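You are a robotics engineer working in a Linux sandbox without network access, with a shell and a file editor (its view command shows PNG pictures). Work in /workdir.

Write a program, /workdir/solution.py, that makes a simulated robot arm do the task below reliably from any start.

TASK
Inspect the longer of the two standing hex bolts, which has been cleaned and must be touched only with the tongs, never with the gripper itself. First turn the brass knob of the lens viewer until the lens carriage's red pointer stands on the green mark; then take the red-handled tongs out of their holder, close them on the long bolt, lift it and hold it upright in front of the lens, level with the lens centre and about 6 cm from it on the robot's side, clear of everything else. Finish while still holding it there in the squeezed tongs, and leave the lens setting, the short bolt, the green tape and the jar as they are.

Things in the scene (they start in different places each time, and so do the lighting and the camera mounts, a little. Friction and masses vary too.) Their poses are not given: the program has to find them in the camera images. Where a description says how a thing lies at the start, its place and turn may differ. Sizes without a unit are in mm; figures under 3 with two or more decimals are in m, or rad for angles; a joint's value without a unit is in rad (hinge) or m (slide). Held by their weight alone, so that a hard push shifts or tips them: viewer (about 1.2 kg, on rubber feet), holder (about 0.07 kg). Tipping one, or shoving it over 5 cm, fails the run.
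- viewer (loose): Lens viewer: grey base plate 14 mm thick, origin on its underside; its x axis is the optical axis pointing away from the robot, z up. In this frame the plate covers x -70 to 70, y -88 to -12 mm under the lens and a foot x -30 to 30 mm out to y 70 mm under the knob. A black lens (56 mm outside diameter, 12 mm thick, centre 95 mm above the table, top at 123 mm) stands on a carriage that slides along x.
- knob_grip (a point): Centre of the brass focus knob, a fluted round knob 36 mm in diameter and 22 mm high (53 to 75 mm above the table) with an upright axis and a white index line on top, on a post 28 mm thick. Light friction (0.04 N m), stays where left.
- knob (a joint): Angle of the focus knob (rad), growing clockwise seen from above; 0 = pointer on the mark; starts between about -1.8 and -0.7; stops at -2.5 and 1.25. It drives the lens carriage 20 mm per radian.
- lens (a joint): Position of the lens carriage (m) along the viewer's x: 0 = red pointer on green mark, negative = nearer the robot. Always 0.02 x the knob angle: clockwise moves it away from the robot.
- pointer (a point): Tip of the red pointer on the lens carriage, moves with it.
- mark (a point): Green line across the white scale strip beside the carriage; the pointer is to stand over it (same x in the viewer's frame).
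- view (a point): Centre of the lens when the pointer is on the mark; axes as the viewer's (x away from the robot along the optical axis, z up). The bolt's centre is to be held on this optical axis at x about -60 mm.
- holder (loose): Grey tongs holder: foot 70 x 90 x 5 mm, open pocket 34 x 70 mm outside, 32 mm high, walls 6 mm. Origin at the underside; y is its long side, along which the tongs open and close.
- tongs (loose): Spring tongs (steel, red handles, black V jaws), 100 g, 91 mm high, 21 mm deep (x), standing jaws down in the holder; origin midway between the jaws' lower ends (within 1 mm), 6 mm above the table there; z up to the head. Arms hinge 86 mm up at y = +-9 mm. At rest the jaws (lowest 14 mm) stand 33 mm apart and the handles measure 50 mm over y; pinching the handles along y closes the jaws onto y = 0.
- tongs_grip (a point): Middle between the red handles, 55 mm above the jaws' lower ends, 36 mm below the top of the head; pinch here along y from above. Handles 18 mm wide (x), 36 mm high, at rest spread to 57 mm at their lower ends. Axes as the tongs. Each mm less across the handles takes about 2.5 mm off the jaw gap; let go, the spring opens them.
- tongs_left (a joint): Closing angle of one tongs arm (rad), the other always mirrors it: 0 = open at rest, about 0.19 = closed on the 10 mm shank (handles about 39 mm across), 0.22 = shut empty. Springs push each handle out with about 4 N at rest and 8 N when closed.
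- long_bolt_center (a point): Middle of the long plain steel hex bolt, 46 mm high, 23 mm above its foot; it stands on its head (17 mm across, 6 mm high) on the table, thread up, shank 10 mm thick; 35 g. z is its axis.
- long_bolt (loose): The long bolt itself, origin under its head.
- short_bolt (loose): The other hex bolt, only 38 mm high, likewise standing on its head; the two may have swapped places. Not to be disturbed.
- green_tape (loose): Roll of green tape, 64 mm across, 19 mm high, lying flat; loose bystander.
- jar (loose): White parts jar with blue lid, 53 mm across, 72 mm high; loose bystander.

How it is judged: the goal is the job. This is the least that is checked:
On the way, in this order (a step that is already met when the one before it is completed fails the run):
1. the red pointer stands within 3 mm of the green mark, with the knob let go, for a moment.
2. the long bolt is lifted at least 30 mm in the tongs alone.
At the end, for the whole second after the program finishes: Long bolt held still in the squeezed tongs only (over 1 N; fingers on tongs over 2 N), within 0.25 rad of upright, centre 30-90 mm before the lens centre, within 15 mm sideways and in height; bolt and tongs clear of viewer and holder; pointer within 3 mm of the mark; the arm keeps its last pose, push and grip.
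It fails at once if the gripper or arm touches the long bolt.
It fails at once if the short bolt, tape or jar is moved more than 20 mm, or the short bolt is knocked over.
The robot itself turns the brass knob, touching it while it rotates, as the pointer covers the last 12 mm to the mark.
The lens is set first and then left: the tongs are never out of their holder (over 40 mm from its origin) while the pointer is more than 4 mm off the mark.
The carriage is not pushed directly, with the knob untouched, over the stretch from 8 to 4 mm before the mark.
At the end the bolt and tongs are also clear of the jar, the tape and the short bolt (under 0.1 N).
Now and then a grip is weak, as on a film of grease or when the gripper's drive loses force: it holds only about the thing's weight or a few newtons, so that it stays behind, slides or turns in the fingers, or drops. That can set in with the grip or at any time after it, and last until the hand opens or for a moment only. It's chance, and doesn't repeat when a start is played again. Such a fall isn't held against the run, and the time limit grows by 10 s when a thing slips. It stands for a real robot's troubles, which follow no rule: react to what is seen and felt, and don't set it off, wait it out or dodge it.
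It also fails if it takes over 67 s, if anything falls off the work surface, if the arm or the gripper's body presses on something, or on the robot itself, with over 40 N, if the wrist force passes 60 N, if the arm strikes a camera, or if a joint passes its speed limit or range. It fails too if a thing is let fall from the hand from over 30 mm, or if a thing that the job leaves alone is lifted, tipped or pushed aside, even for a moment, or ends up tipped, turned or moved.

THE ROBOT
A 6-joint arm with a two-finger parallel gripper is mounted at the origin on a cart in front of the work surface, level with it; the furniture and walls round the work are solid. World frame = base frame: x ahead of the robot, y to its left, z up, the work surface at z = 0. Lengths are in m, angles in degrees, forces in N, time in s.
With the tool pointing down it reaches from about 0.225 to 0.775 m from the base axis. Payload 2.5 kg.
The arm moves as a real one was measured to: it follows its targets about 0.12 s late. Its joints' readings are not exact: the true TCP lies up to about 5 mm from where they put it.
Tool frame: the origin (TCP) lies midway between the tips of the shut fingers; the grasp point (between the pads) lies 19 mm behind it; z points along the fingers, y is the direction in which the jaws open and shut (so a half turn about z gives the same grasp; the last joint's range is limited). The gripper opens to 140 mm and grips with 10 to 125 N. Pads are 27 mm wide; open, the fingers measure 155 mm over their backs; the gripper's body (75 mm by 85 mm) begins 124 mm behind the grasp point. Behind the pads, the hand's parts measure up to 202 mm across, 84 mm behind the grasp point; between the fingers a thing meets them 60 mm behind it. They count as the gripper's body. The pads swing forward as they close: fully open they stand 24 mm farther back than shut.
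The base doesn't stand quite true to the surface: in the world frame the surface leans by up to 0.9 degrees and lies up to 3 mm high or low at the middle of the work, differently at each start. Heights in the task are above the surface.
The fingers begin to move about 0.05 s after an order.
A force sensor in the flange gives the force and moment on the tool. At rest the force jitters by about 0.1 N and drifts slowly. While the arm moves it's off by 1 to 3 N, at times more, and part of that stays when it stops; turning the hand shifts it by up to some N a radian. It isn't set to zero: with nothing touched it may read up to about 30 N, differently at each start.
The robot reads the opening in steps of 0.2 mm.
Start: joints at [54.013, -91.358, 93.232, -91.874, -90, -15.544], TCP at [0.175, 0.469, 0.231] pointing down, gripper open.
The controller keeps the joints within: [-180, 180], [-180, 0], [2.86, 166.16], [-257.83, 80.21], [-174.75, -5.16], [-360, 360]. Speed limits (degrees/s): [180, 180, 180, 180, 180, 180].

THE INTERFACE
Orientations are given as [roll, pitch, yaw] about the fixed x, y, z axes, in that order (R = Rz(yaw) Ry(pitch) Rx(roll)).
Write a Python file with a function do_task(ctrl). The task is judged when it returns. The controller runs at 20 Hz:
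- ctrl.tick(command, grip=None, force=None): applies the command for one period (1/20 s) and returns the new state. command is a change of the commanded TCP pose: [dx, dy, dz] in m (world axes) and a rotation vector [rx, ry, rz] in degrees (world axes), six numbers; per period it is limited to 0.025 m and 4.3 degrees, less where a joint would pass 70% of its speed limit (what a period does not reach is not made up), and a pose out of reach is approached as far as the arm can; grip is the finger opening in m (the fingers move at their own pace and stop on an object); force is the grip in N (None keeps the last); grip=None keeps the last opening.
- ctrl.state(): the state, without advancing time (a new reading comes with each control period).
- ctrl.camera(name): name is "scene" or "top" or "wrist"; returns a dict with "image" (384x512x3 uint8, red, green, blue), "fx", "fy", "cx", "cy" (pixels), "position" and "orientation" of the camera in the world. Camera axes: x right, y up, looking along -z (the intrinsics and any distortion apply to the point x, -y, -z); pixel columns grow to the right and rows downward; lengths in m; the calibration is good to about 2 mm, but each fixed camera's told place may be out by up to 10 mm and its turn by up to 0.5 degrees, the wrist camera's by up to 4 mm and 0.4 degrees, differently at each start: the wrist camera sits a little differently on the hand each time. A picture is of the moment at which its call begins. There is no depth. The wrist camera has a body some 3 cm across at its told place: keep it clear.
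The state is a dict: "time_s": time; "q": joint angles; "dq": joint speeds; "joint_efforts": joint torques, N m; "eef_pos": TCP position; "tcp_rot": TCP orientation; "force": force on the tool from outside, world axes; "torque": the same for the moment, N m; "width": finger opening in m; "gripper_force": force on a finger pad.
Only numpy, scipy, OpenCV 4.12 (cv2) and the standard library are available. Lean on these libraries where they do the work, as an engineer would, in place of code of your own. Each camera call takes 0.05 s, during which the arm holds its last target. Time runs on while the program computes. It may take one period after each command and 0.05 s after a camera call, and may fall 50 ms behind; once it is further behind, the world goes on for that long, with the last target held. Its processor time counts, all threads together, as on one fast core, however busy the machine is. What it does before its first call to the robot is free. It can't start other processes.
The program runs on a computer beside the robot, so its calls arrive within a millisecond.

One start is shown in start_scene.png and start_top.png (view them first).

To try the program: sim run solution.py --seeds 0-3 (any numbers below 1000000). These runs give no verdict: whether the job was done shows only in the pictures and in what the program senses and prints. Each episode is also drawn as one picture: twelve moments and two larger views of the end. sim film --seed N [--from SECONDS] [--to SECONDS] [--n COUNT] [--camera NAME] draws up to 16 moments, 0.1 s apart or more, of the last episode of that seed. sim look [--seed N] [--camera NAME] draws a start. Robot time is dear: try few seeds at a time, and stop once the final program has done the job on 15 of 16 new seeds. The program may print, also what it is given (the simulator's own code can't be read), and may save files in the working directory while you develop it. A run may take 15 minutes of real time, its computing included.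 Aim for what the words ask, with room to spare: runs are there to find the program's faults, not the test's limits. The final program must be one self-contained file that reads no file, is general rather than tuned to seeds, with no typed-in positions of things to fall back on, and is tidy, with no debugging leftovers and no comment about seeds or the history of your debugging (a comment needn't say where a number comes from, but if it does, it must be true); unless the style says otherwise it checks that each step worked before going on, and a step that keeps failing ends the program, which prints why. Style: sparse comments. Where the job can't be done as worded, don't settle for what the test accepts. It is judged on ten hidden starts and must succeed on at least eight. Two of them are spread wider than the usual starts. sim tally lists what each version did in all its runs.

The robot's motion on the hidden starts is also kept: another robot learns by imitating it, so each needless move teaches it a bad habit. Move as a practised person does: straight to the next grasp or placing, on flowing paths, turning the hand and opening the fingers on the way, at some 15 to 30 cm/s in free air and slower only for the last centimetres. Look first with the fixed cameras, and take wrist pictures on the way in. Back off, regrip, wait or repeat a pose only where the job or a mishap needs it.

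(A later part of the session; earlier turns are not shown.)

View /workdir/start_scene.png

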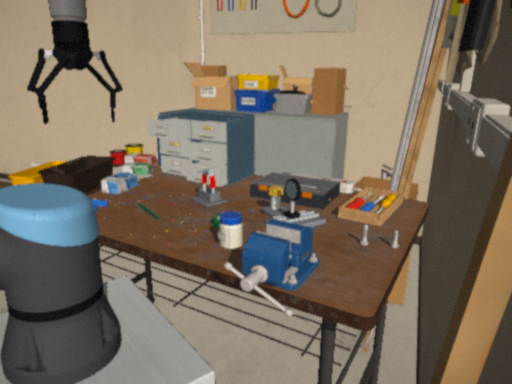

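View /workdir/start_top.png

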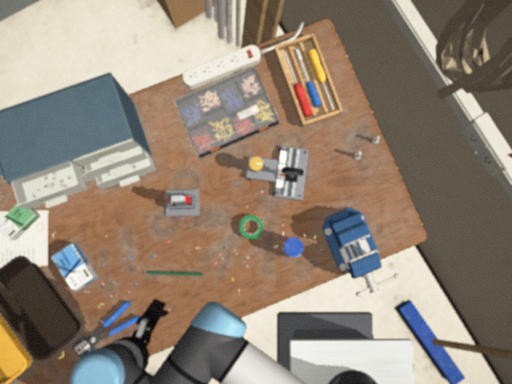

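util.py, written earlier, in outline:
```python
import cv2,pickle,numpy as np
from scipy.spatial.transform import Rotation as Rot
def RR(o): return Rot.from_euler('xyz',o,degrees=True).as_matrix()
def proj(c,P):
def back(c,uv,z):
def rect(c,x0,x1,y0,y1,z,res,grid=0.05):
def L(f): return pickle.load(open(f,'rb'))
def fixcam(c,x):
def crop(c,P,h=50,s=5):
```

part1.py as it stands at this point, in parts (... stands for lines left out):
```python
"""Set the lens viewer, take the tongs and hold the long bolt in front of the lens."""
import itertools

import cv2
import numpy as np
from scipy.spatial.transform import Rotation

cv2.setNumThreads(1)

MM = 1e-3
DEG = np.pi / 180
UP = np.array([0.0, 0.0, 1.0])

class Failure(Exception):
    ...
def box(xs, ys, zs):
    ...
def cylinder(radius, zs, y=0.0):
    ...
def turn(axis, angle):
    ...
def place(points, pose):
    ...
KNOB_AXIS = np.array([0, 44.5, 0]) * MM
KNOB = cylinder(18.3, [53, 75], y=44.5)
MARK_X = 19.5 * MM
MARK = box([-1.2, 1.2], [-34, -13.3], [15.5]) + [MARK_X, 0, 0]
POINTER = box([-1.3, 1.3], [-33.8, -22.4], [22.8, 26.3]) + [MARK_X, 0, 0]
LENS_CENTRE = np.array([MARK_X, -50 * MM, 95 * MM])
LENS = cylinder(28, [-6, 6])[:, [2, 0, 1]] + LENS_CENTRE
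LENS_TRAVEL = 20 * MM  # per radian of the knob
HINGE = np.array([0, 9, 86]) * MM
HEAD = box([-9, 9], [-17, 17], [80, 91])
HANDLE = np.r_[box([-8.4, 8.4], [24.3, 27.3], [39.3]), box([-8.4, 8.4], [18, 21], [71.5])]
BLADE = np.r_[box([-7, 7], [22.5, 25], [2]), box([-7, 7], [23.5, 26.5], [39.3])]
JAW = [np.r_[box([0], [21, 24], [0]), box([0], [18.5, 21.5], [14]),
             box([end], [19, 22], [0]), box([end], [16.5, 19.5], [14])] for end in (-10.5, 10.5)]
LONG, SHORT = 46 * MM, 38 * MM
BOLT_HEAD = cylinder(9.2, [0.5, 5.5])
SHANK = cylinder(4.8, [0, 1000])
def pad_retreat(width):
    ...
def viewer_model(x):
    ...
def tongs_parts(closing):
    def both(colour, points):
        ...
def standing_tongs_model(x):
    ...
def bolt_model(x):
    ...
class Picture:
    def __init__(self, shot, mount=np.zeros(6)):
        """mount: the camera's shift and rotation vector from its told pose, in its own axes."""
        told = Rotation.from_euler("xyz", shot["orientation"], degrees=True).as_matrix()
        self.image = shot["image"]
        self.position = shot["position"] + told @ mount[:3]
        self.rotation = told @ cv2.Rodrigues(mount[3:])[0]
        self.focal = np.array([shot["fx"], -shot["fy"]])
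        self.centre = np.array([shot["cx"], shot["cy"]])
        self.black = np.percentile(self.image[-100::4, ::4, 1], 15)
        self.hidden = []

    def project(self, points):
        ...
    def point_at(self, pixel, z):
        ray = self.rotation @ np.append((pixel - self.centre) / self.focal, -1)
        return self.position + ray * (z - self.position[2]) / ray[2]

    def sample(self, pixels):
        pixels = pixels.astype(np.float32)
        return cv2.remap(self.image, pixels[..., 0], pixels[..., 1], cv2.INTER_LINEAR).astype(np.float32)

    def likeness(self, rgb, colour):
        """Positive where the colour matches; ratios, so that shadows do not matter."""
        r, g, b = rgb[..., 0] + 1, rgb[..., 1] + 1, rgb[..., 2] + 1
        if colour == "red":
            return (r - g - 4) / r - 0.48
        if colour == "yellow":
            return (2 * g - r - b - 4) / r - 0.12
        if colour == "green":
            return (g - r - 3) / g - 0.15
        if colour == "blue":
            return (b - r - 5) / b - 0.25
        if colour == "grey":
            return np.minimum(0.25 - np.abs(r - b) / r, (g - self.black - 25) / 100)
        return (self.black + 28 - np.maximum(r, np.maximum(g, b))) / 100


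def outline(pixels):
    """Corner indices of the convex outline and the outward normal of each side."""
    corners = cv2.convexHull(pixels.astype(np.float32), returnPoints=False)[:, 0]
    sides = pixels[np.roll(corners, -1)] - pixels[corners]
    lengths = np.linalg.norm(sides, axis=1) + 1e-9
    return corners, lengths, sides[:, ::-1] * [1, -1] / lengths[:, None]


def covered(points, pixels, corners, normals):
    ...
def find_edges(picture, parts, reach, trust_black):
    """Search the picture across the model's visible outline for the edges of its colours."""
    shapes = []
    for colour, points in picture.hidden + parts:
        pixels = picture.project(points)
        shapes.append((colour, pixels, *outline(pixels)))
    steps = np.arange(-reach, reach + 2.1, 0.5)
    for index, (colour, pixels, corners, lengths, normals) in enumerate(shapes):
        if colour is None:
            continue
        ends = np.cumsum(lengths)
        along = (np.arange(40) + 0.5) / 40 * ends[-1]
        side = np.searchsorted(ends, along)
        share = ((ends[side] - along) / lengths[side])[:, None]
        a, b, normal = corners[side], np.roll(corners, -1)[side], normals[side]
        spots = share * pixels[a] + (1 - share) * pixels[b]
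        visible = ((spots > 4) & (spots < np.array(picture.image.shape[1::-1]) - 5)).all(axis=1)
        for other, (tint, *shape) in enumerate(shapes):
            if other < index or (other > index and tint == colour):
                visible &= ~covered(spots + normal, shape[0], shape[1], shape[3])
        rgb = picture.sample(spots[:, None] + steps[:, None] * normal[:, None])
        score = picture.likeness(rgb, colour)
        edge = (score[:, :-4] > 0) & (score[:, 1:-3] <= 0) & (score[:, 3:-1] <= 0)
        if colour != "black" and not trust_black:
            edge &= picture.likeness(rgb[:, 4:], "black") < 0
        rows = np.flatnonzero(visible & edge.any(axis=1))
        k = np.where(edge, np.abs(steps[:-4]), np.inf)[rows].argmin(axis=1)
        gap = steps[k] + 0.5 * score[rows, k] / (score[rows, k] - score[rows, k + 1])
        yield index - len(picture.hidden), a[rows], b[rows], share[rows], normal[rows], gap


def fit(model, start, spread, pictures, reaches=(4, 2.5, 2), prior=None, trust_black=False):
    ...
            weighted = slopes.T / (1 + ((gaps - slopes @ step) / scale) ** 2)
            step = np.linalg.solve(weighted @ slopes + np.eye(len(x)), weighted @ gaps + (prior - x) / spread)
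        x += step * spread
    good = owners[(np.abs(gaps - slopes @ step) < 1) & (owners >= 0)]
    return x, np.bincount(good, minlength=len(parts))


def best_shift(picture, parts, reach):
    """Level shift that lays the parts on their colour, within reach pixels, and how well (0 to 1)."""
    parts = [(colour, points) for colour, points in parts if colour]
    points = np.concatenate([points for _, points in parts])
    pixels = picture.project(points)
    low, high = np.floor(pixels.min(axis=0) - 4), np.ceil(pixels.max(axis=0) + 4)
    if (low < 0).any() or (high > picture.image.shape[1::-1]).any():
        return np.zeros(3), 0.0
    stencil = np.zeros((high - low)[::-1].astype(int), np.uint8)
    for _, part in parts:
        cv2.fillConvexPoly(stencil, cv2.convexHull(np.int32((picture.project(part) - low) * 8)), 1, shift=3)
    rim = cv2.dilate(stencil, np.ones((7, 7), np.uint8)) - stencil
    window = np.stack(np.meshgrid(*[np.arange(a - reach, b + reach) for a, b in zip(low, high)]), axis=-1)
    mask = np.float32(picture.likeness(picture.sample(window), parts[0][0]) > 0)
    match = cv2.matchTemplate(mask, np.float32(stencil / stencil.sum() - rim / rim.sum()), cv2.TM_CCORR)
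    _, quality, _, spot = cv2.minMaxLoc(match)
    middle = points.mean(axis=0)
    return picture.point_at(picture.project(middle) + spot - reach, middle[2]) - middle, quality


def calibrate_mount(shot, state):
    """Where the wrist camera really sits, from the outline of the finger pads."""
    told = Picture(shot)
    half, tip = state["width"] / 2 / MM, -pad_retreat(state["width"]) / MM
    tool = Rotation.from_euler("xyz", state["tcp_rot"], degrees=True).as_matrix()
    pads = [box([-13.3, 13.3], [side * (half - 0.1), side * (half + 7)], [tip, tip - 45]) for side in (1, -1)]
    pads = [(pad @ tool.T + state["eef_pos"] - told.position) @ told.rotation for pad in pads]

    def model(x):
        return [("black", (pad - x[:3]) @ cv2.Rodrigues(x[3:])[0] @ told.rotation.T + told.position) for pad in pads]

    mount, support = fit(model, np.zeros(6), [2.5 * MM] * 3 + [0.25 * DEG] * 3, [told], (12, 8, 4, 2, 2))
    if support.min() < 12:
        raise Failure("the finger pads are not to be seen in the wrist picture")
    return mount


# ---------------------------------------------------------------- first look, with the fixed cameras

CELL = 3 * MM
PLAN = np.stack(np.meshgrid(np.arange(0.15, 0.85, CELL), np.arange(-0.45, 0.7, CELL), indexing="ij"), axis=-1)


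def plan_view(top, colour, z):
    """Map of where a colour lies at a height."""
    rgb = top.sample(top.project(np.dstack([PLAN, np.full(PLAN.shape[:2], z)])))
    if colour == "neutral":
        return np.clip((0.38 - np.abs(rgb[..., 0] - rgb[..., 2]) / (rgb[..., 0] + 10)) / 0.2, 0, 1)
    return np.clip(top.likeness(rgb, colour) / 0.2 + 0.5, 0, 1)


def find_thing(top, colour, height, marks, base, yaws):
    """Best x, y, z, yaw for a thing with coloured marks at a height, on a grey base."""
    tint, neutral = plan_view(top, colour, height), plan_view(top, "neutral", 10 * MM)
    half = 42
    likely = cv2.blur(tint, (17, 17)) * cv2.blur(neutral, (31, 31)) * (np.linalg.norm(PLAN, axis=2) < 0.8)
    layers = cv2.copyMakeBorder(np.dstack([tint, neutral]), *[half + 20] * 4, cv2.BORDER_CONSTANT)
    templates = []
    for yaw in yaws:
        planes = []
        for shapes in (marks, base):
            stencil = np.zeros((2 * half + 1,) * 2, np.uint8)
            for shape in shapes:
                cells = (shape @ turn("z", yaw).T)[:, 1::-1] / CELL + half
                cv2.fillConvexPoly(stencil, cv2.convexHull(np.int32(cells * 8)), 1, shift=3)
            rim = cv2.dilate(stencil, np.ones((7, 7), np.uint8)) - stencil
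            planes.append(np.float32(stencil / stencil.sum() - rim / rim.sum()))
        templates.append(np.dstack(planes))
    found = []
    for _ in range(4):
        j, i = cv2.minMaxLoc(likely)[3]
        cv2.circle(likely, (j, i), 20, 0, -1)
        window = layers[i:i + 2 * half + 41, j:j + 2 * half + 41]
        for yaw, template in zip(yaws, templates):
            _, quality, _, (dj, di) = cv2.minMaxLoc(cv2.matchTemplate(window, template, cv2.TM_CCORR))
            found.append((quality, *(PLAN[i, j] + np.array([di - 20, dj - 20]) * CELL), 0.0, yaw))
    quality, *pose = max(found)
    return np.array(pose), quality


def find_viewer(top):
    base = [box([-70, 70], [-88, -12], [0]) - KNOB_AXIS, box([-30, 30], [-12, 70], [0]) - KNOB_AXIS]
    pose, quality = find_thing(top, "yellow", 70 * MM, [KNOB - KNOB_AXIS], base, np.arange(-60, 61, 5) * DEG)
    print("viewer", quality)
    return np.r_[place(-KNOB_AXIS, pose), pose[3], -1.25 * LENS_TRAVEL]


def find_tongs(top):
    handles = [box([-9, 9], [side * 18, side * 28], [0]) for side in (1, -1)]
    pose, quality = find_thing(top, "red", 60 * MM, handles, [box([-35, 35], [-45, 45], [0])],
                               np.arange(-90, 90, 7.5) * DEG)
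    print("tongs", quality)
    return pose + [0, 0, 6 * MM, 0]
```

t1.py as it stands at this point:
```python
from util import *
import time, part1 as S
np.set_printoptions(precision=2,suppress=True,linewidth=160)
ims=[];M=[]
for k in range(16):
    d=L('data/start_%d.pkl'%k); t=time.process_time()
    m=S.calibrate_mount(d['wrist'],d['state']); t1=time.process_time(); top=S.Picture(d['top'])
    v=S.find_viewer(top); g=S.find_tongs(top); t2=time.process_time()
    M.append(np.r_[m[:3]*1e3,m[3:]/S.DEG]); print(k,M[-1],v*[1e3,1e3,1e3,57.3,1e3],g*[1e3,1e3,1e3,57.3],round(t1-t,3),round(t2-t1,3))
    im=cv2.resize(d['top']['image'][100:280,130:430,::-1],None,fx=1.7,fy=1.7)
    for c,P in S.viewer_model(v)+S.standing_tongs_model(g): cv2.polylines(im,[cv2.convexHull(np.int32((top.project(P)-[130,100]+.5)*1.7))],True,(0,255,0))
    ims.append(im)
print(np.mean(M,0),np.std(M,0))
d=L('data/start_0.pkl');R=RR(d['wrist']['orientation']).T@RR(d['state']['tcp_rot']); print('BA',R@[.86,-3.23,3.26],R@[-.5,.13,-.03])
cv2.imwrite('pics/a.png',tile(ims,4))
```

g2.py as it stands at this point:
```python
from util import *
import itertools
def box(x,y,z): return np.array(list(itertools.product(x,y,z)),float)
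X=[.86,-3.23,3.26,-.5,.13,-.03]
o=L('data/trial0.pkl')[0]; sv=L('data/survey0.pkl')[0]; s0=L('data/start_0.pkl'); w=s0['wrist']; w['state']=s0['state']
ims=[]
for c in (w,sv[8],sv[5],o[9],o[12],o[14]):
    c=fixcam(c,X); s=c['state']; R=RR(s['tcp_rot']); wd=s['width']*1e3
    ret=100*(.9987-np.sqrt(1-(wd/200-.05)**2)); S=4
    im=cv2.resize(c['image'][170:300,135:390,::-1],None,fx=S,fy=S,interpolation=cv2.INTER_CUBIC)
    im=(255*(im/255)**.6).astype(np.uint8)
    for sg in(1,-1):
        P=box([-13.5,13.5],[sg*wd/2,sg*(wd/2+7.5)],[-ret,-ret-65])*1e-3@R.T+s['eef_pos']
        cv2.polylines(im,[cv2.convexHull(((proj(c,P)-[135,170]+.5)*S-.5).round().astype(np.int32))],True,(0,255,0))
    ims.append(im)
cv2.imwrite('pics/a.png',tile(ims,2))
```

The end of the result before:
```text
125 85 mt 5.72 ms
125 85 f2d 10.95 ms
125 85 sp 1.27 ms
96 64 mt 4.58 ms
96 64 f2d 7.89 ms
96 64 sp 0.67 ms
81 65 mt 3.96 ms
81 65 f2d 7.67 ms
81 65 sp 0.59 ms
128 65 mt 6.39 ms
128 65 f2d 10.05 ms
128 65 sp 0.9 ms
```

```bash
cd /workdir; python3 - <<'E'
s=open('part1.py').read()
s=s.replace("import numpy as np\n","import numpy as np\nfrom scipy import fft, ndimage, signal\n")
s=s.replace("        self.black = np.percentile(self.image[-100::4, ::4, 1], 15)\n","")
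a=s.index("    def likeness"); b=s.index("def outline")
s=s[:a].rstrip()+'''


def likeness(rgb, colour):
    """Positive where the colour matches; ratios where possible, so that shadows do not matter."""
    r, g, b = rgb[..., 0] + 1, rgb[..., 1] + 1, rgb[..., 2] + 1
    if colour == "red":
        return (r - g - 4) / r - 0.45
    if colour == "yellow":
        return (2 * g - r - b - 4) / r - 0.1
    if colour == "green":
        return (g - r - 3) / g - 0.1
    if colour == "blue":
        return (b - r - 5) / b - 0.25
    if colour == "grey":
        return np.minimum(0.3 - np.abs(r - b) / r, (g - 35) / 100)
    return (70 - np.maximum(r, np.maximum(g, b))) / 150


'''+s[b:]
a=s.index("        score = picture.likeness"); b=s.index("        yield index")
s=s[:a]+'''        score = likeness(rgb, colour)
        inner, outer = score[:, :-4], score[:, 4:]
        edge = (inner > np.maximum(score.max(axis=1, keepdims=True) - 0.2, 0)) & (inner - outer > 0.12)
        if colour != "black" and not trust_black:
            edge &= rgb[:, 4:].max(axis=2) > 50
        rows = np.flatnonzero(visible & edge.any(axis=1))
        k = (edge * (inner - outer) / (1 + (steps[2:-2] / reach) ** 2))[rows].argmax(axis=1)
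        falls = np.maximum(-np.diff(score[rows[:, None], k[:, None] + np.arange(5)]), 0)
        gap = steps[k] + falls @ (np.arange(4) * 0.5 + 0.25) / falls.sum(axis=1)
'''+s[b:]
s=s.replace("steps = np.arange(-reach, reach + 2.1, 0.5)","steps = np.arange(-reach - 1, reach + 1.1, 0.5)")
a=s.index("def best_shift"); b=s.index("def calibrate_mount")
s=s[:a]+'''def tint(rgb, colour):
    """How much of a colour there is, from 0 to 1."""
    if colour == "grey":
        return np.clip((likeness(rgb, colour) + 0.15) / 0.3, 0, 1)
    return np.clip(likeness(rgb, colour) / 0.2 + 0.5, 0, 1)


def contrast_kernel(shape, polygons):
    """Kernel that gives the mean inside the polygons less the mean just around them."""
    inside = np.zeros(shape, np.uint8)
    for polygon in polygons:
        cv2.fillConvexPoly(inside, cv2.convexHull(np.int32(polygon * 8)), 1, shift=3)
    inside = np.float32(cv2.erode(inside, np.ones((1, 1), np.uint8)))
    rim = cv2.dilate(inside, np.ones((7, 7), np.uint8)) - inside
    return inside / inside.sum() - rim / rim.sum()


def best_shift(picture, parts, reach):
    """Level shift that lays the parts on their colour, within reach pixels, and how well (0 to 1)."""
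    parts = [(colour, points) for colour, points in parts if colour]
    points = np.concatenate([points for _, points in parts])
    pixels = picture.project(points)
    low, high = np.floor(pixels.min(axis=0) - 4), np.ceil(pixels.max(axis=0) + 4)
    if (low < 0).any() or (high > picture.image.shape[1::-1]).any():
        return np.zeros(3), 0.0
    kernel = contrast_kernel((high - low)[::-1].astype(int), [picture.project(part) - low for _, part in parts])
    window = np.stack(np.meshgrid(*[np.arange(a - reach, b + reach) for a, b in zip(low, high)]), axis=-1)
    match = signal.fftconvolve(tint(picture.sample(window), parts[0][0]), kernel[::-1, ::-1], "valid")
    _, quality, _, spot = cv2.minMaxLoc(match)
    middle = points.mean(axis=0)
    return picture.point_at(picture.project(middle) + spot - reach, middle[2]) - middle, quality


'''+s[b:]
a=s.index("CELL = 3")
s=s[:a]+'''CELL = 3 * MM
PLAN = np.dstack(np.meshgrid(0.12 + np.arange(240) * CELL, -0.45 + np.arange(384) * CELL, indexing="ij"))
IN_REACH = np.abs(np.linalg.norm(PLAN, axis=2) - 0.52) < 0.28


def plan_filter(shapes, yaw):
    """Spectrum that correlates a plan view with the turned shapes."""
    middle = np.array(PLAN.shape[1::-1]) / 2
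    kernel = contrast_kernel(PLAN.shape[:2], [(shape @ turn("z", yaw).T)[:, 1::-1] / CELL + middle for shape in shapes])
    return np.conj(fft.rfft2(fft.ifftshift(kernel)))


def plan_filters(marks, base, yaws):
    return [(yaw, plan_filter(marks, yaw), plan_filter(base, yaw)) for yaw in yaws]


VIEWER_FILTERS = plan_filters([KNOB], [box([-70, 70], [-88, -12], [0]), box([-30, 30], [-12, 70], [0])],
                              np.arange(-60, 61, 5) * DEG)
TONGS_FILTERS = plan_filters([box([-9, 9], [side * 18, side * 28], [0]) for side in (1, -1)],
                             [box([-35, 35], [-45, 45], [0])], np.arange(-90, 90, 7.5) * DEG)
BOLT_FILTER = plan_filter([cylinder(7.5, [0])], 0.0)


def plan_view(top, z):
    """The top picture on the plan's grid, true for things at height z."""
    corners = np.float32([[0, 0], [300, 0], [300, 200], [0, 200]])
    points = np.c_[PLAN[0, 0] + corners[:, ::-1] * CELL, np.full(4, z)]
    warp = cv2.getPerspectiveTransform(np.float32(top.project(points)), corners)
    return np.float32(cv2.warpPerspective(top.image, warp, PLAN.shape[1::-1]))


def find_thing(top, name, colour, height, filters):
    """Rough x, y, z, yaw of a thing with coloured marks at a height, on a grey base."""
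    marks = fft.rfft2(tint(plan_view(top, height), colour))
    base = fft.rfft2(np.clip(likeness(np.maximum(plan_view(top, 10 * MM), 60), "grey") / 0.2 + 0.5, 0, 1))
    found = []
    for yaw, marks_filter, base_filter in filters:
        _, quality, _, (j, i) = cv2.minMaxLoc(fft.irfft2(marks * marks_filter + base * base_filter) * IN_REACH)
        found.append((quality, *PLAN[i, j], 0.0, yaw))
    quality, *pose = max(found)
    print(name, quality)
    if quality < 0.6:
        raise Failure(f"the {name} cannot be found in the top picture")
    return np.array(pose)


def find_bolts(top, scene):
    """The two bolts, as grey dots from above that are upright grey pins from the side."""
    dots = fft.irfft2(fft.rfft2(tint(plan_view(top, 15 * MM), "grey")) * BOLT_FILTER) * IN_REACH
    peaks = np.argwhere((dots == ndimage.maximum_filter(dots, 15)) & (dots > 0.2))
    found = []
    for i, j in sorted(peaks, key=lambda peak: -dots[tuple(peak)])[:20]:
        bolt = np.r_[PLAN[i, j], 0.0, (LONG + SHORT) / 2]
        shift, quality = best_shift(scene, bolt_model(bolt), 12)
        found.append((dots[i, j] * quality, bolt, shift, dots[i, j], quality))
    found.sort(key=lambda entry: -entry[0])
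    return found
'''
s=s.replace("    inside = np.float32(cv2.erode(inside, np.ones((1, 1), np.uint8)))\n","    inside = np.float32(inside)\n")
open('part1.py','w').write(s)
E
cat > t1.py <<'E'
from util import *
import time, part1 as S
np.set_printoptions(precision=2,suppress=True,linewidth=160)
ims=[];M=[]
for k in range(16):
    d=L('data/start_%d.pkl'%k); t=time.process_time()
    m=S.calibrate_mount(d['wrist'],d['state']); t1=time.process_time(); top=S.Picture(d['top']); sc=S.Picture(d['scene'])
    v=np.r_[S.find_thing(top,'viewer','yellow',.07,S.VIEWER_FILTERS),-.025]; g=S.find_thing(top,'tongs','red',.06,S.TONGS_FILTERS)+[0,0,.006,0]; t2=time.process_time()
    B=S.find_bolts(top,sc); t3=time.process_time()
    M.append(np.r_[m[:3]*1e3,m[3:]/S.DEG]); print(k,M[-1],v*[1e3,1e3,1e3,57.3,1e3],g*[1e3,1e3,1e3,57.3],round(t1-t,3),round(t2-t1,3),round(t3-t2,3))
    for b in B[:4]:
        x,sup=S.fit(S.bolt_model,b[1]+np.r_[b[2],0],[.005,.005,.0001,.008],[sc])
        print('    ',b[1][:2]*1e3,np.array([b[0],b[3],b[4]]),b[2]*1e3,round(x[3]*1e3,1),sup)
    im=cv2.resize(d['top']['image'][100:280,130:430,::-1],None,fx=1.7,fy=1.7)
    for c,P in S.viewer_model(v)+S.standing_tongs_model(g)+S.bolt_model(B[0][1])+S.bolt_model(B[1][1]): cv2.polylines(im,[cv2.convexHull(np.int32((top.project(P)-[130,100]+.5)*1.7))],True,(0,255,0))
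    ims.append(im)
print(np.mean(M,0),np.std(M,0))
d=L('data/start_0.pkl');R=RR(d['wrist']['orientation']).T@RR(d['state']['tcp_rot']); print('BA',R@[.86,-3.23,3.26],R@[-.5,.13,-.03])
cv2.imwrite('pics/a.png',tile(ims,4))
E
python3 t1.py
```

View /workdir/pics/a.png

```text
viewer 1.3003655672073364
tongs 1.149192452430725
0 [-0.86  1.8  -1.29  0.05 -0.01 -0.14] [612. 213.   0. -10. -25.] [525. 342.   6.   0.] 0.013 0.067 0.023
     [567. -24.] [0.45 0.63 0.72] [7.13 0.43 0.  ] 38.7 [32 33]
     [ 597. -108.] [0.35 0.56 0.63] [6.89 0.   0.  ] 46.9 [33 33]
     [384. -72.] [0.24 0.49 0.49] [ 8.07 22.07  0.  ] 35.8 [13 26]
     [354. 690.] [0.24 0.47 0.51] [16.25 61.36  0.  ] 45.3 [18 21]
viewer 1.2889209985733032
tongs 1.1051671504974365
1 [ 2.3   1.11 -0.79  0.04 -0.14 -0.14] [591. 192.   0.  10. -25.] [498. 513.   6. -15.] 0.013 0.058 0.021
     [582.  15.] [0.52 0.74 0.71] [  9.78 -14.54   0.  ] 45.8 [33 33]
     [621. -51.] [0.38 0.6  0.63] [ 10.24 -20.61   0.  ] 39.1 [29 33]
     [303. 693.] [0.28 0.5  0.56] [-4.95 43.02  0.  ] 44.7 [ 2 19]
     [375. -57.] [0.28 0.53 0.53] [14.99  0.67  0.  ] 38.1 [12 26]
viewer 1.3103816509246826
tongs 1.105785846710205
2 [-0.06 -0.17 -2.16  0.01 -0.05 -0.07] [585. 114.   0.   5. -25.] [510.  321.    6.   22.5] 0.012 0.051 0.024
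     [585. -18.] [0.36 0.59 0.61] [-7.6  4.7  0. ] 48.3 [27 33]
     [378. -81.] [0.28 0.55 0.52] [-3.98 22.37  0.  ] 37.3 [12 26]
     [606. 177.] [0.25 0.55 0.46] [-33.9   -3.71   0.  ] 46.0 [15 12]
     [471. -45.] [0.23 0.59 0.39] [ 1.22 23.67  0.  ] 37.1 [18 32]
viewer 1.371457576751709
tongs 1.059364676475525
3 [-0.69  2.19  0.75  0.05  0.02  0.04] [606. 177.   0. -10. -25.] [543. 342.   6. -15.] 0.012 0.055 0.021
     [585. -48.] [0.35 0.59 0.59] [-18.57  -4.34   0.  ] 37.8 [32 33]
     [357. 648.] [0.26 0.47 0.55] [-11.94  64.72   0.  ] 46.6 [18 23]
     [357. 693.] [0.25 0.49 0.51] [-11.42  23.15   0.  ] 46.3 [19 22]
     [387. -69.] [0.25 0.49 0.51] [-13.66  15.14   0.  ] 34.6 [12 26]
viewer 1.5239319801330566
tongs 1.1515607833862305
4 [-0.28 -1.59  1.93 -0.1  -0.07 -0.15] [585. 165.   0. -10. -25.] [462.  333.    6.   22.5] 0.012 0.048 0.022
     [522. -33.] [0.51 0.72 0.71] [14.53 -0.74  0.  ] 38.5 [32 33]
     [369. -66.] [0.27 0.5  0.54] [15.65 20.24  0.  ] 39.5 [12 26]
     [297. 693.] [0.23 0.47 0.48] [35.31 20.5   0.  ] 48.5 [12 19]
     [342. 690.] [0.22 0.48 0.47] [-11.59  21.41   0.  ] 49.5 [12 19]
viewer 1.6659694910049438
tongs 1.0938539505004883
5 [-0.9  -3.03  0.01 -0.13  0.02  0.05] [519. 225.   0.  -5. -25.] [435. 447.   6. -30.] 0.012 0.048 0.021
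     [528. -15.] [0.52 0.77 0.67] [-3.87 -8.83  0.  ] 37.5 [32 33]
     [702. -60.] [0.32 0.49 0.66] [-6.44 -1.64  0.  ] 45.4 [33 33]
     [378. -69.] [0.26 0.51 0.51] [ 2.9  10.68  0.  ] 37.3 [12 26]
     [303. 693.] [0.26 0.49 0.53] [-8.74 49.19  0.  ] 42.0 [ 4 19]
viewer 1.5142490863800049
tongs 0.9701277017593384
6 [-1.09  0.44 -3.23  0.   -0.   -0.09] [573. 159.   0.  -5. -25.] [462. 342.   6.  30.] 0.011 0.049 0.021
     [597. -30.] [0.33 0.52 0.64] [11.44 14.62  0.  ] 38.9 [32 33]
     [381. -78.] [0.26 0.51 0.52] [13.43 37.86  0.  ] 39.1 [12 26]
     [414. -42.] [0.25 0.47 0.54] [-20.4   -0.18   0.  ] 39.1 [13 26]
     [471. -42.] [0.23 0.57 0.4 ] [24.94 40.47  0.  ] 54.2 [18 33]
viewer 1.4840953350067139
tongs 1.257321834564209
7 [ 0.64  0.18 -1.42  0.01 -0.08 -0.17] [621. 117.   0.  -5. -25.] [555. 294.   6.  15.] 0.012 0.046 0.021
     [555. -93.] [0.46 0.67 0.69] [-12.71  -6.91   0.  ] 44.9 [33 33]
     [384. -72.] [0.26 0.51 0.5 ] [-8.36 12.27  0.  ] 35.5 [14 26]
     [660. -45.] [0.25 0.46 0.54] [-11.36  -5.27   0.  ] 37.5 [28 32]
     [573. 336.] [0.19 0.56 0.34] [-45.75 -28.2    0.  ] 38.4 [16 13]
viewer 1.5857672691345215
tongs 1.0841193199157715
8 [ 0.95  0.86 -1.18  0.03 -0.03  0.12] [582. 243.   0.   5. -25.] [468. 426.   6.   0.] 0.012 0.052 0.02
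     [546. -69.] [0.44 0.78 0.57] [15.49  4.45  0.  ] 38.0 [32 33]
     [633. -51.] [0.34 0.6  0.57] [12.05  3.39  0.  ] 46.1 [31 32]
     [381. -75.] [0.27 0.52 0.51] [11.92 20.47  0.  ] 37.9 [12 25]
     [300. 693.] [0.24 0.49 0.49] [-0.82 25.03  0.  ] 42.0 [ 9 15]
viewer 1.5819296836853027
tongs 0.9832126498222351
9 [-1.56 -0.37 -1.35 -0.05  0.03 -0.04] [552. 204.   0.   5. -25.] [453. 303.   6. -45.] 0.011 0.049 0.022
     [ 498. -135.] [0.49 0.64 0.77] [-5.6   4.59  0.  ] 38.7 [31 33]
     [567. 273.] [0.26 0.61 0.43] [-16.52  13.8    0.  ] 40.7 [15 12]
     [573. 231.] [0.26 0.52 0.5 ] [36.58 -2.49  0.  ] 42.0 [27 13]
     [360. 693.] [0.26 0.48 0.54] [-13.36  24.72   0.  ] 44.2 [18 23]
viewer 1.1849523782730103
tongs 1.158422827720642
10 [-1.34  2.18  1.39  0.05  0.07  0.03] [615.  87.   0. -10. -25.] [486. 267.   6.  30.] 0.012 0.051 0.021
     [ 411. -162.] [0.49 0.62 0.79] [ 1.07 -7.63  0.  ] 45.9 [31 33]
     [651. -63.] [0.28 0.47 0.59] [-2.84 -9.74  0.  ] 38.4 [32 32]
     [369. -72.] [0.27 0.47 0.57] [ 2.26 10.4   0.  ] 35.4 [12 25]
     [399. -36.] [0.25 0.44 0.56] [-27.73 -27.23   0.  ] 35.6 [12 26]
viewer 1.4391947984695435
tongs 1.0407482385635376
11 [ 2.14  1.24  1.6   0.03 -0.13 -0.1 ] [585. 183.   0. -10. -25.] [375. 309.   6. -15.] 0.012 0.049 0.023
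     [531. -24.] [0.54 0.74 0.73] [16.    5.62  0.  ] 39.1 [32 33]
     [603. -54.] [0.33 0.49 0.68] [23.62  7.05  0.  ] 46.6 [33 32]
     [378. -66.] [0.27 0.56 0.49] [20.44 24.4   0.  ] 36.6 [13 25]
     [414. -33.] [0.24 0.45 0.53] [-17.49 -10.23   0.  ] 36.8 [12 25]
viewer 1.454007625579834
tongs 1.1242332458496094
12 [ 0.39 -0.77 -3.19 -0.01 -0.04 -0.02] [624.  93.   0.  -5. -25.] [531. 282.   6.  30.] 0.012 0.053 0.021
     [ 558. -102.] [0.45 0.64 0.71] [ 6.62 -9.28  0.  ] 37.7 [31 33]
     [651. -63.] [0.32 0.53 0.61] [11.44 -2.02  0.  ] 45.3 [33 33]
     [378. -63.] [0.27 0.51 0.53] [4.36 4.95 0.  ] 38.9 [13 27]
     [348. 693.] [0.23 0.49 0.47] [-24.22 -32.77  -0.  ] 48.6 [14 14]
viewer 1.2679097652435303
tongs 1.0426521301269531
13 [-1.93 -0.06 -1.97 -0.02  0.07 -0.02] [594. 207.   0.  -5. -25.] [552.  453.    6.   37.5] 0.012 0.053 0.022
     [537. -48.] [0.49 0.65 0.75] [-5.04 -1.71  0.  ] 38.5 [32 33]
     [642.  57.] [0.45 0.6  0.75] [-6.52 -2.63  0.  ] 47.0 [34 33]
     [387. -66.] [0.28 0.54 0.52] [-3.32 15.21  0.  ] 37.5 [13 27]
     [423. -33.] [0.26 0.46 0.57] [-40.69 -19.69   0.  ] 37.3 [13 27]
viewer 1.39945650100708
tongs 1.0948728322982788
14 [-0.66  1.09 -0.53  0.03 -0.01 -0.11] [564. 156.   0.  10. -25.] [447.  468.    6.   -7.5] 0.012 0.047 0.023
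     [519. -87.] [0.52 0.72 0.72] [4.76 1.38 0.  ] 38.8 [32 33]
     [711.  27.] [0.36 0.53 0.67] [19.89  9.    0.  ] 45.0 [34 33]
     [576. 222.] [0.28 0.59 0.47] [ 6.19 -4.83  0.  ] 43.0 [17 13]
     [381. -63.] [0.26 0.53 0.5 ] [ 5.55 22.04  0.  ] 36.4 [14 25]
viewer 1.4192548990249634
tongs 1.0094225406646729
15 [ 3.3  -0.2  -2.67 -0.   -0.13  0.02] [579. 279.   0. -10. -25.] [381. 339.   6. -15.] 0.012 0.052 0.021
     [ 441. -165.] [0.54 0.69 0.78] [-13.02 -22.32   0.  ] 37.1 [30 33]
     [513. -99.] [0.52 0.7  0.75] [ -7.74 -20.34   0.  ] 44.8 [33 33]
     [345. 693.] [0.26 0.48 0.53] [ 4.2  11.18  0.  ] 43.7 [18 23]
     [303. 693.] [0.25 0.46 0.55] [-1.07 43.09  0.  ] 42.0 [ 5 22]
[ 0.02  0.31 -0.88 -0.   -0.03 -0.05] [1.46 1.34 1.59 0.05 0.07 0.08]
BA [-3.23  1.62 -2.96] [ 0.13 -0.49 -0.09]
```

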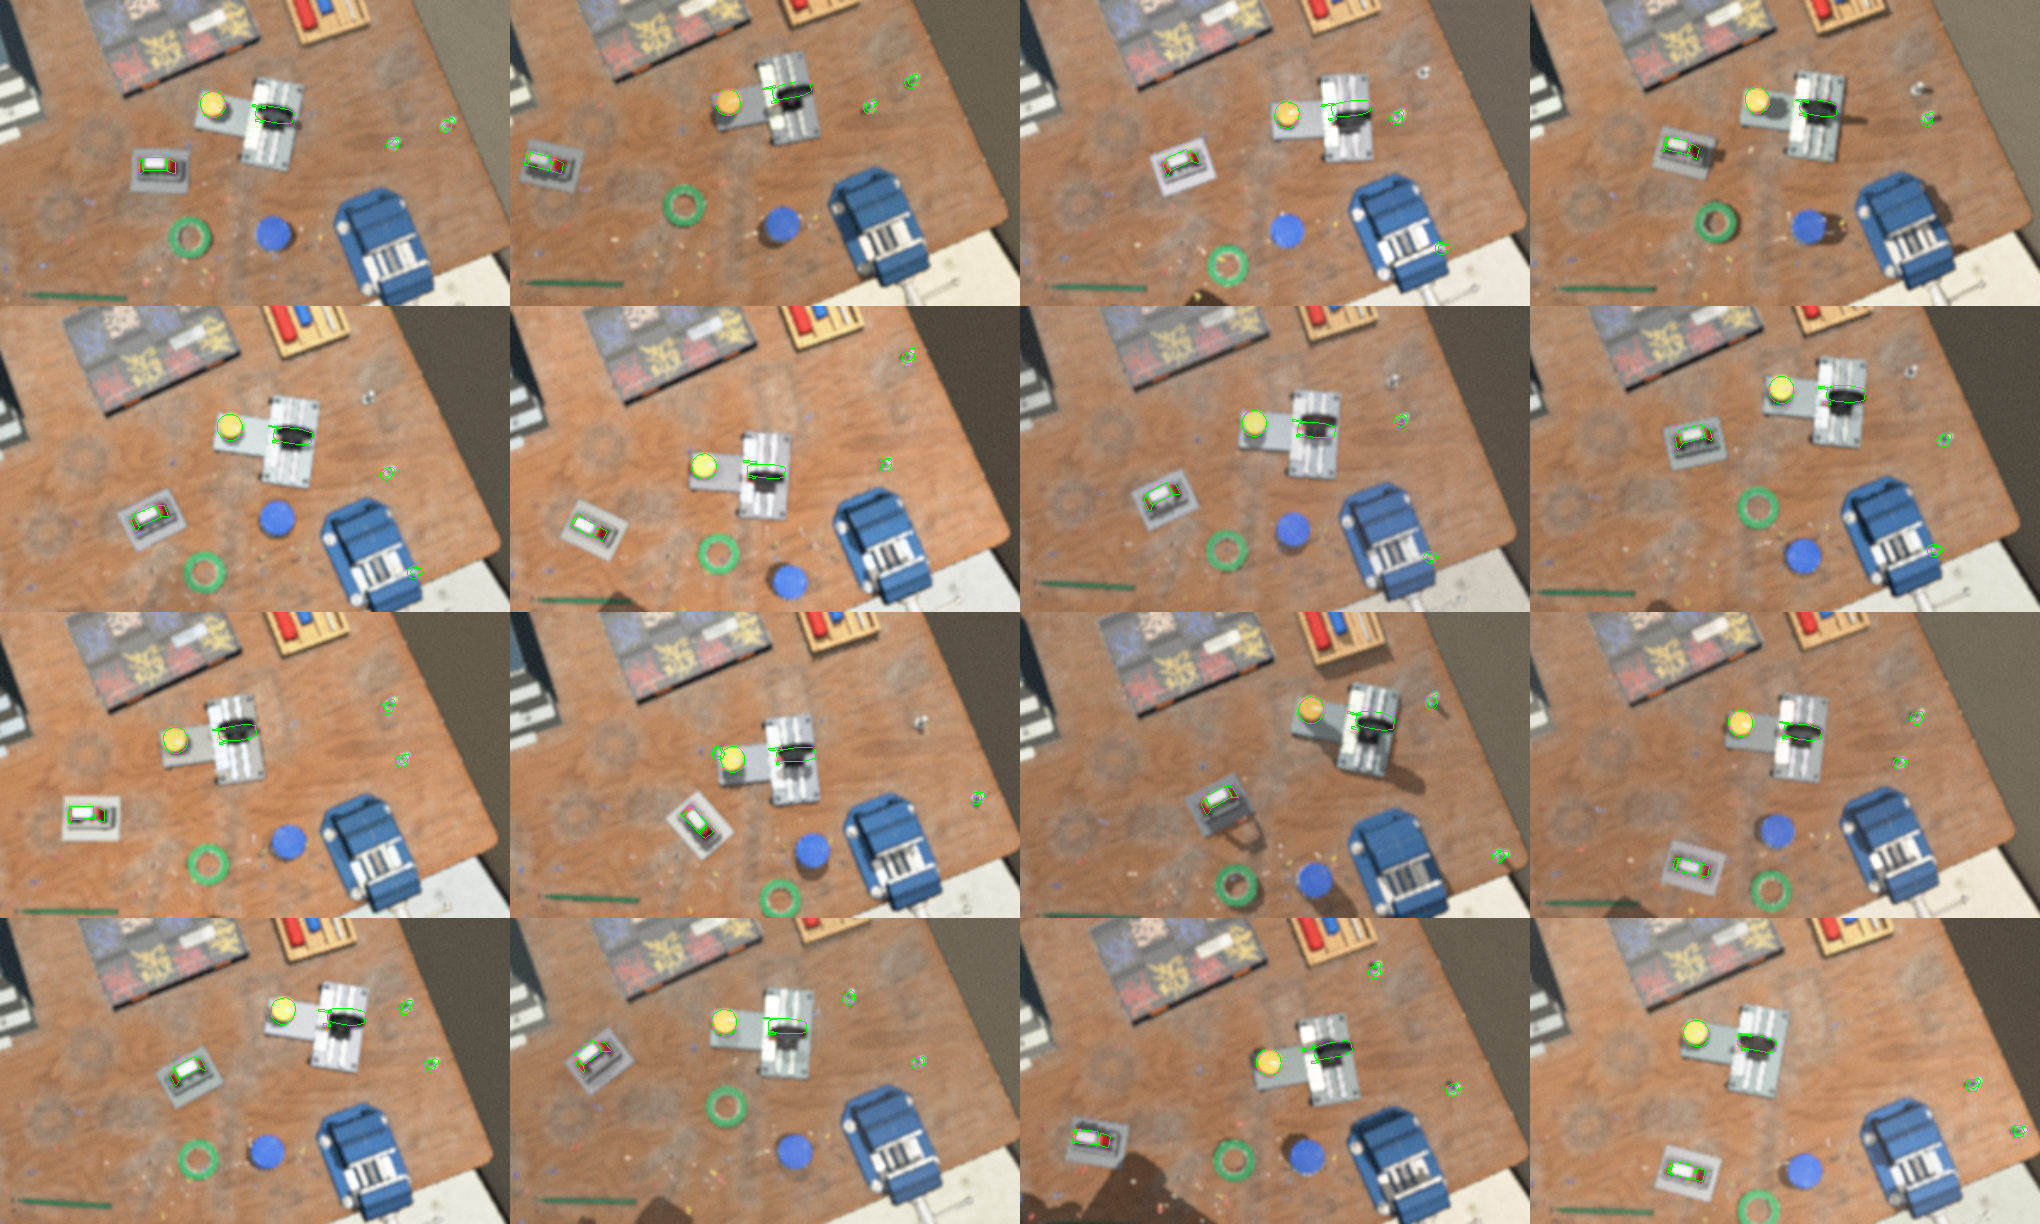

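```bash
cd /workdir; python3 - <<'E'
s=open('part1.py').read()
a=s.index("def find_bolts")
s=s[:a]+'''def find_bolts(top, scene):
    """Rough x, y, z and height of the bolts, longer first: grey dots on bare wood that are pins from the side."""
    rgb = plan_view(top, 15 * MM)
    wood = (rgb[..., 0] - rgb[..., 2] > 0.3 * rgb[..., 0]).astype(np.float32)
    dots = fft.irfft2(fft.rfft2(tint(rgb, "grey")) * BOLT_FILTER) * IN_REACH
    dots *= np.clip(cv2.blur(wood, (15, 15)) / 0.8, 0, 1) ** 2
    peaks = np.argwhere((dots == ndimage.maximum_filter(dots, 13)) & (dots > 0.1))
    found = []
    for i, j in sorted(peaks, key=lambda peak: -dots[tuple(peak)])[:8]:
        bolt = np.r_[PLAN[i, j], 0.0, (LONG + SHORT) / 2]
        shift, quality = best_shift(scene, bolt_model(bolt), 12)
        side, support = fit(bolt_model, bolt + np.r_[shift, 0], [5 * MM, 5 * MM, 0.1 * MM, 8 * MM], [scene])
        bolt[3] = side[3] if support.sum() > 50 else bolt[3]
        found.append((dots[i, j] * (quality * support.sum() / 65 + 0.2), bolt))
    found.sort(key=lambda entry: -entry[0])
    print("bolts", [(round(q, 2), np.round(b * 1e3).tolist()) for q, b in found[:4]])
    if len(found) < 2:
        raise Failure("the two bolts cannot be found in the top picture")
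    return sorted((bolt for _, bolt in found[:2]), key=lambda bolt: -bolt[3])
'''
open('part1.py','w').write(s)
E
cat > t2.py <<'E'
from util import *
import time, part1 as S
from part1 import *
np.set_printoptions(precision=2,suppress=True,linewidth=160)
for k in range(16):
    d=L('data/start_%d.pkl'%k); S.find_bolts(S.Picture(d['top']),S.Picture(d['scene']))
d=L('data/start_0.pkl'); m=calibrate_mount(d['wrist'],d['state'])
sv=[Picture(c,m) for c in L('data/survey0.pkl')[0]]; o=L('data/trial0.pkl')[0]; tr=[Picture(c,m) for c in o]
for pics in (sv[:1],sv[:2],sv[:4],sv[:4]+tr[:1],sv[:6]):
    t=time.process_time()
    x,sup=fit(viewer_model,[.6037,.2135,0.004,-10*DEG,-.018],[.01,.01,.005,.1,.01],pics); print('viewer',x*[1e3,1e3,1e3,57.3,1e3],sup,time.process_time()-t)
x[4]=0;x,sup=fit(viewer_model,x,[.002,.002,.0005,.03,.01],tr[2:3]); print('viewer',x*[1e3,1e3,1e3,57.3,1e3],sup)
for pics in (tr[4:5],sv[:4]+tr[4:5],tr[4:6],sv[7:10]):
    x,sup=fit(standing_tongs_model,[.5192,.3388,.01,0],[.01,.01,.004,.1],pics); print('tongs',x*[1e3,1e3,1e3,57.3],sup)
for pics in (tr[9:10],tr[9:11],[sv[5]]+tr[9:12]):
  for b in ([.5934,-.1087,.002,.042],[.563,-.026,.002,.042]):
    x,sup=fit(bolt_model,b,[.01,.01,.004,.008],pics); print('bolt',x*1e3,sup)
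ims=[]
for k in (6,7,8,9,11,12,13,15):
    s=o[k]['state'];R=RR(s['tcp_rot'])@np.diag([1,-1,-1])
    def model(x):
        return [(c,((P-[0,0,.04])@turn('y',x[3]).T+[0,0,.04]+x[:3])@R.T+s['eef_pos']) for c,P in tongs_parts(x[4])]
    t=time.process_time()
    x,sup=fit(model,[0,0,-.032,0,(.0565-s['width'])/.098],[.004,.001,.004,.15,.02],[tr[k]],trust_black=True); print('held',x*[1e3,1e3,1e3,57.3,1],sup,s['width'],time.process_time()-t)
    im=cv2.resize((255*(o[k]['image'][185:285,212:312,::-1]/255)**.7).astype(np.uint8),None,fx=5,fy=5,interpolation=cv2.INTER_CUBIC)
    for c,P in model(x): cv2.polylines(im,[cv2.convexHull(np.int32((tr[k].project(P)-[212,185]+.5)*5))],True,(0,255,0) if c else (255,0,0))
    ims.append(im)
cv2.imwrite('pics/a.png',tile(ims,4))
E
python3 t2.py
```

View /workdir/pics/a.png

```text
bolts [(np.float64(0.55), [567.0, -24.0, 0.0, 39.0]), (np.float64(0.41), [597.0, -108.0, 0.0, 47.0]), (np.float64(0.2), [357.0, 645.0, 0.0, 42.0]), (np.float64(0.14), [378.0, 519.0, 0.0, 42.0])]
bolts [(np.float64(0.68), [582.0, 15.0, 0.0, 46.0]), (np.float64(0.46), [621.0, -51.0, 0.0, 39.0]), (np.float64(0.19), [600.0, 258.0, 0.0, 42.0]), (np.float64(0.16), [363.0, 528.0, 0.0, 42.0])]
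bolts [(np.float64(0.4), [585.0, -18.0, 0.0, 48.0]), (np.float64(0.22), [348.0, 633.0, 0.0, 42.0]), (np.float64(0.15), [294.0, 552.0, 0.0, 42.0]), (np.float64(0.14), [369.0, 507.0, 0.0, 42.0])]
bolts [(np.float64(0.44), [585.0, -48.0, 0.0, 38.0]), (np.float64(0.26), [357.0, 648.0, 0.0, 42.0]), (np.float64(0.22), [639.0, 240.0, 0.0, 42.0]), (np.float64(0.14), [783.0, 42.0, 0.0, 42.0])]
bolts [(np.float64(0.65), [522.0, -33.0, 0.0, 38.0]), (np.float64(0.2), [618.0, 225.0, 0.0, 42.0]), (np.float64(0.17), [762.0, 42.0, 0.0, 42.0]), (np.float64(0.17), [345.0, 645.0, 0.0, 42.0])]
bolts [(np.float64(0.67), [528.0, -15.0, 0.0, 37.0]), (np.float64(0.25), [552.0, 291.0, 0.0, 42.0]), (np.float64(0.19), [351.0, 642.0, 0.0, 42.0]), (np.float64(0.13), [768.0, 39.0, 0.0, 42.0])]
bolts [(np.float64(0.34), [597.0, -30.0, 0.0, 39.0]), (np.float64(0.21), [600.0, 222.0, 0.0, 42.0]), (np.float64(0.18), [348.0, 639.0, 0.0, 42.0]), (np.float64(0.13), [369.0, 513.0, 0.0, 42.0])]
bolts [(np.float64(0.59), [555.0, -93.0, 0.0, 45.0]), (np.float64(0.18), [351.0, 645.0, 0.0, 42.0]), (np.float64(0.14), [777.0, 42.0, 0.0, 42.0]), (np.float64(0.12), [372.0, 516.0, 0.0, 42.0])]
bolts [(np.float64(0.59), [546.0, -69.0, 0.0, 38.0]), (np.float64(0.42), [633.0, -51.0, 0.0, 46.0]), (np.float64(0.14), [372.0, 513.0, 0.0, 42.0]), (np.float64(0.13), [321.0, 393.0, 0.0, 42.0])]
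bolts [(np.float64(0.61), [498.0, -135.0, 0.0, 39.0]), (np.float64(0.23), [567.0, 273.0, 0.0, 42.0]), (np.float64(0.19), [570.0, 300.0, 0.0, 42.0]), (np.float64(0.19), [363.0, 645.0, 0.0, 42.0])]
bolts [(np.float64(0.55), [411.0, -162.0, 0.0, 46.0]), (np.float64(0.18), [282.0, 558.0, 0.0, 42.0]), (np.float64(0.18), [543.0, 294.0, 0.0, 42.0]), (np.float64(0.14), [357.0, 513.0, 0.0, 42.0])]
bolts [(np.float64(0.69), [531.0, -24.0, 0.0, 39.0]), (np.float64(0.21), [471.0, 453.0, 0.0, 42.0]), (np.float64(0.17), [372.0, 522.0, 0.0, 42.0]), (np.float64(0.13), [324.0, 456.0, 0.0, 42.0])]
bolts [(np.float64(0.54), [558.0, -102.0, 0.0, 38.0]), (np.float64(0.36), [651.0, -63.0, 0.0, 45.0]), (np.float64(0.18), [351.0, 648.0, 0.0, 42.0]), (np.float64(0.17), [327.0, 531.0, 0.0, 42.0])]
bolts [(np.float64(0.61), [537.0, -48.0, 0.0, 38.0]), (np.float64(0.55), [642.0, 57.0, 0.0, 47.0]), (np.float64(0.17), [303.0, 570.0, 0.0, 42.0]), (np.float64(0.14), [381.0, 522.0, 0.0, 42.0])]
bolts [(np.float64(0.66), [519.0, -87.0, 0.0, 39.0]), (np.float64(0.41), [771.0, 51.0, 0.0, 45.0]), (np.float64(0.25), [576.0, 222.0, 0.0, 42.0]), (np.float64(0.23), [345.0, 651.0, 0.0, 42.0])]
bolts [(np.float64(0.66), [513.0, -99.0, 0.0, 45.0]), (np.float64(0.66), [441.0, -165.0, 0.0, 37.0]), (np.float64(0.13), [771.0, 45.0, 0.0, 42.0]), (np.float64(0.12), [321.0, 402.0, 0.0, 42.0])]
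viewer [603.48 210.83  -0.49 -11.38 -18.14] [40  0 40 40] 0.020819574000000785
viewer [602.45 212.     1.26 -11.2  -18.14] [40  0 25 40] 0.031170721000000512
viewer [602.44 211.92   1.22 -11.14 -18.21] [38  0 38 40] 0.05317897800000004
viewer [602.53 211.77   1.   -11.23 -18.06] [28  0 30  0] 0.06390027200000059
viewer [602.36 212.79   2.1  -10.98 -18.17] [15  0 30 37] 0.07392542899999999
viewer [602.67 213.05   2.01 -10.17  -0.04] [23  0 39 27]
tongs [520.5  339.08  15.96  -1.75] [ 0 27 30]
tongs [518.38 339.1   13.1   -1.76] [ 0 21 28]
tongs [521.12 338.85  16.25  -1.25] [ 0 21 30]
tongs [520.02 339.33  16.02  -1.9 ] [ 0 23 20]
bolt [ 593.   -107.73    2.48   45.5 ] [21 34]
bolt [562.55 -24.86   2.27  38.05] [17 34]
bolt [ 592.6  -108.5    -0.53   44.59] [19 33]
bolt [562.24 -24.89   1.31  36.59] [21 33]
bolt [ 592.63 -108.8    -0.25   44.45] [20 32]
bolt [562.49 -25.18   1.97  36.72] [20 33]
held [  3.17   0.08 -26.56  -1.87   0.05] [ 0 15 14  0  0 16  8  7  4] 0.052186 0.05895089199999948
held [  2.86  -0.   -25.05   2.32   0.05] [ 0 12 13  0  0  6  6 20  8] 0.052186 0.05593460700000019
held [  2.49   0.02 -25.68   2.24   0.04] [ 0 15 14  0  0  6  6 20 12] 0.052186 0.060923051000000505
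held [  3.32   0.12 -23.57   2.57   0.04] [ 0 21 13  0  0  5  5 20 11] 0.052186 0.05663088300000041
held [  2.65  -0.   -25.45   2.23   0.04] [ 0 14 14  0  0  6  6 20 10] 0.052186 0.058275005999999685
held [  4.47   0.35 -20.86   3.2    0.13] [ 0 17 10  0  0 11 10 20 20] 0.045202 0.05811947599999989
held [  3.01   0.48 -26.23   3.74   0.19] [ 0 18 10  0  0 13  9 18 10] 0.038024 0.049902315999999836
held [  3.09   0.5  -25.83   3.66   0.19] [ 0 17 11  0  0 13  9 18 11] 0.038024 0.053888900999999656
```

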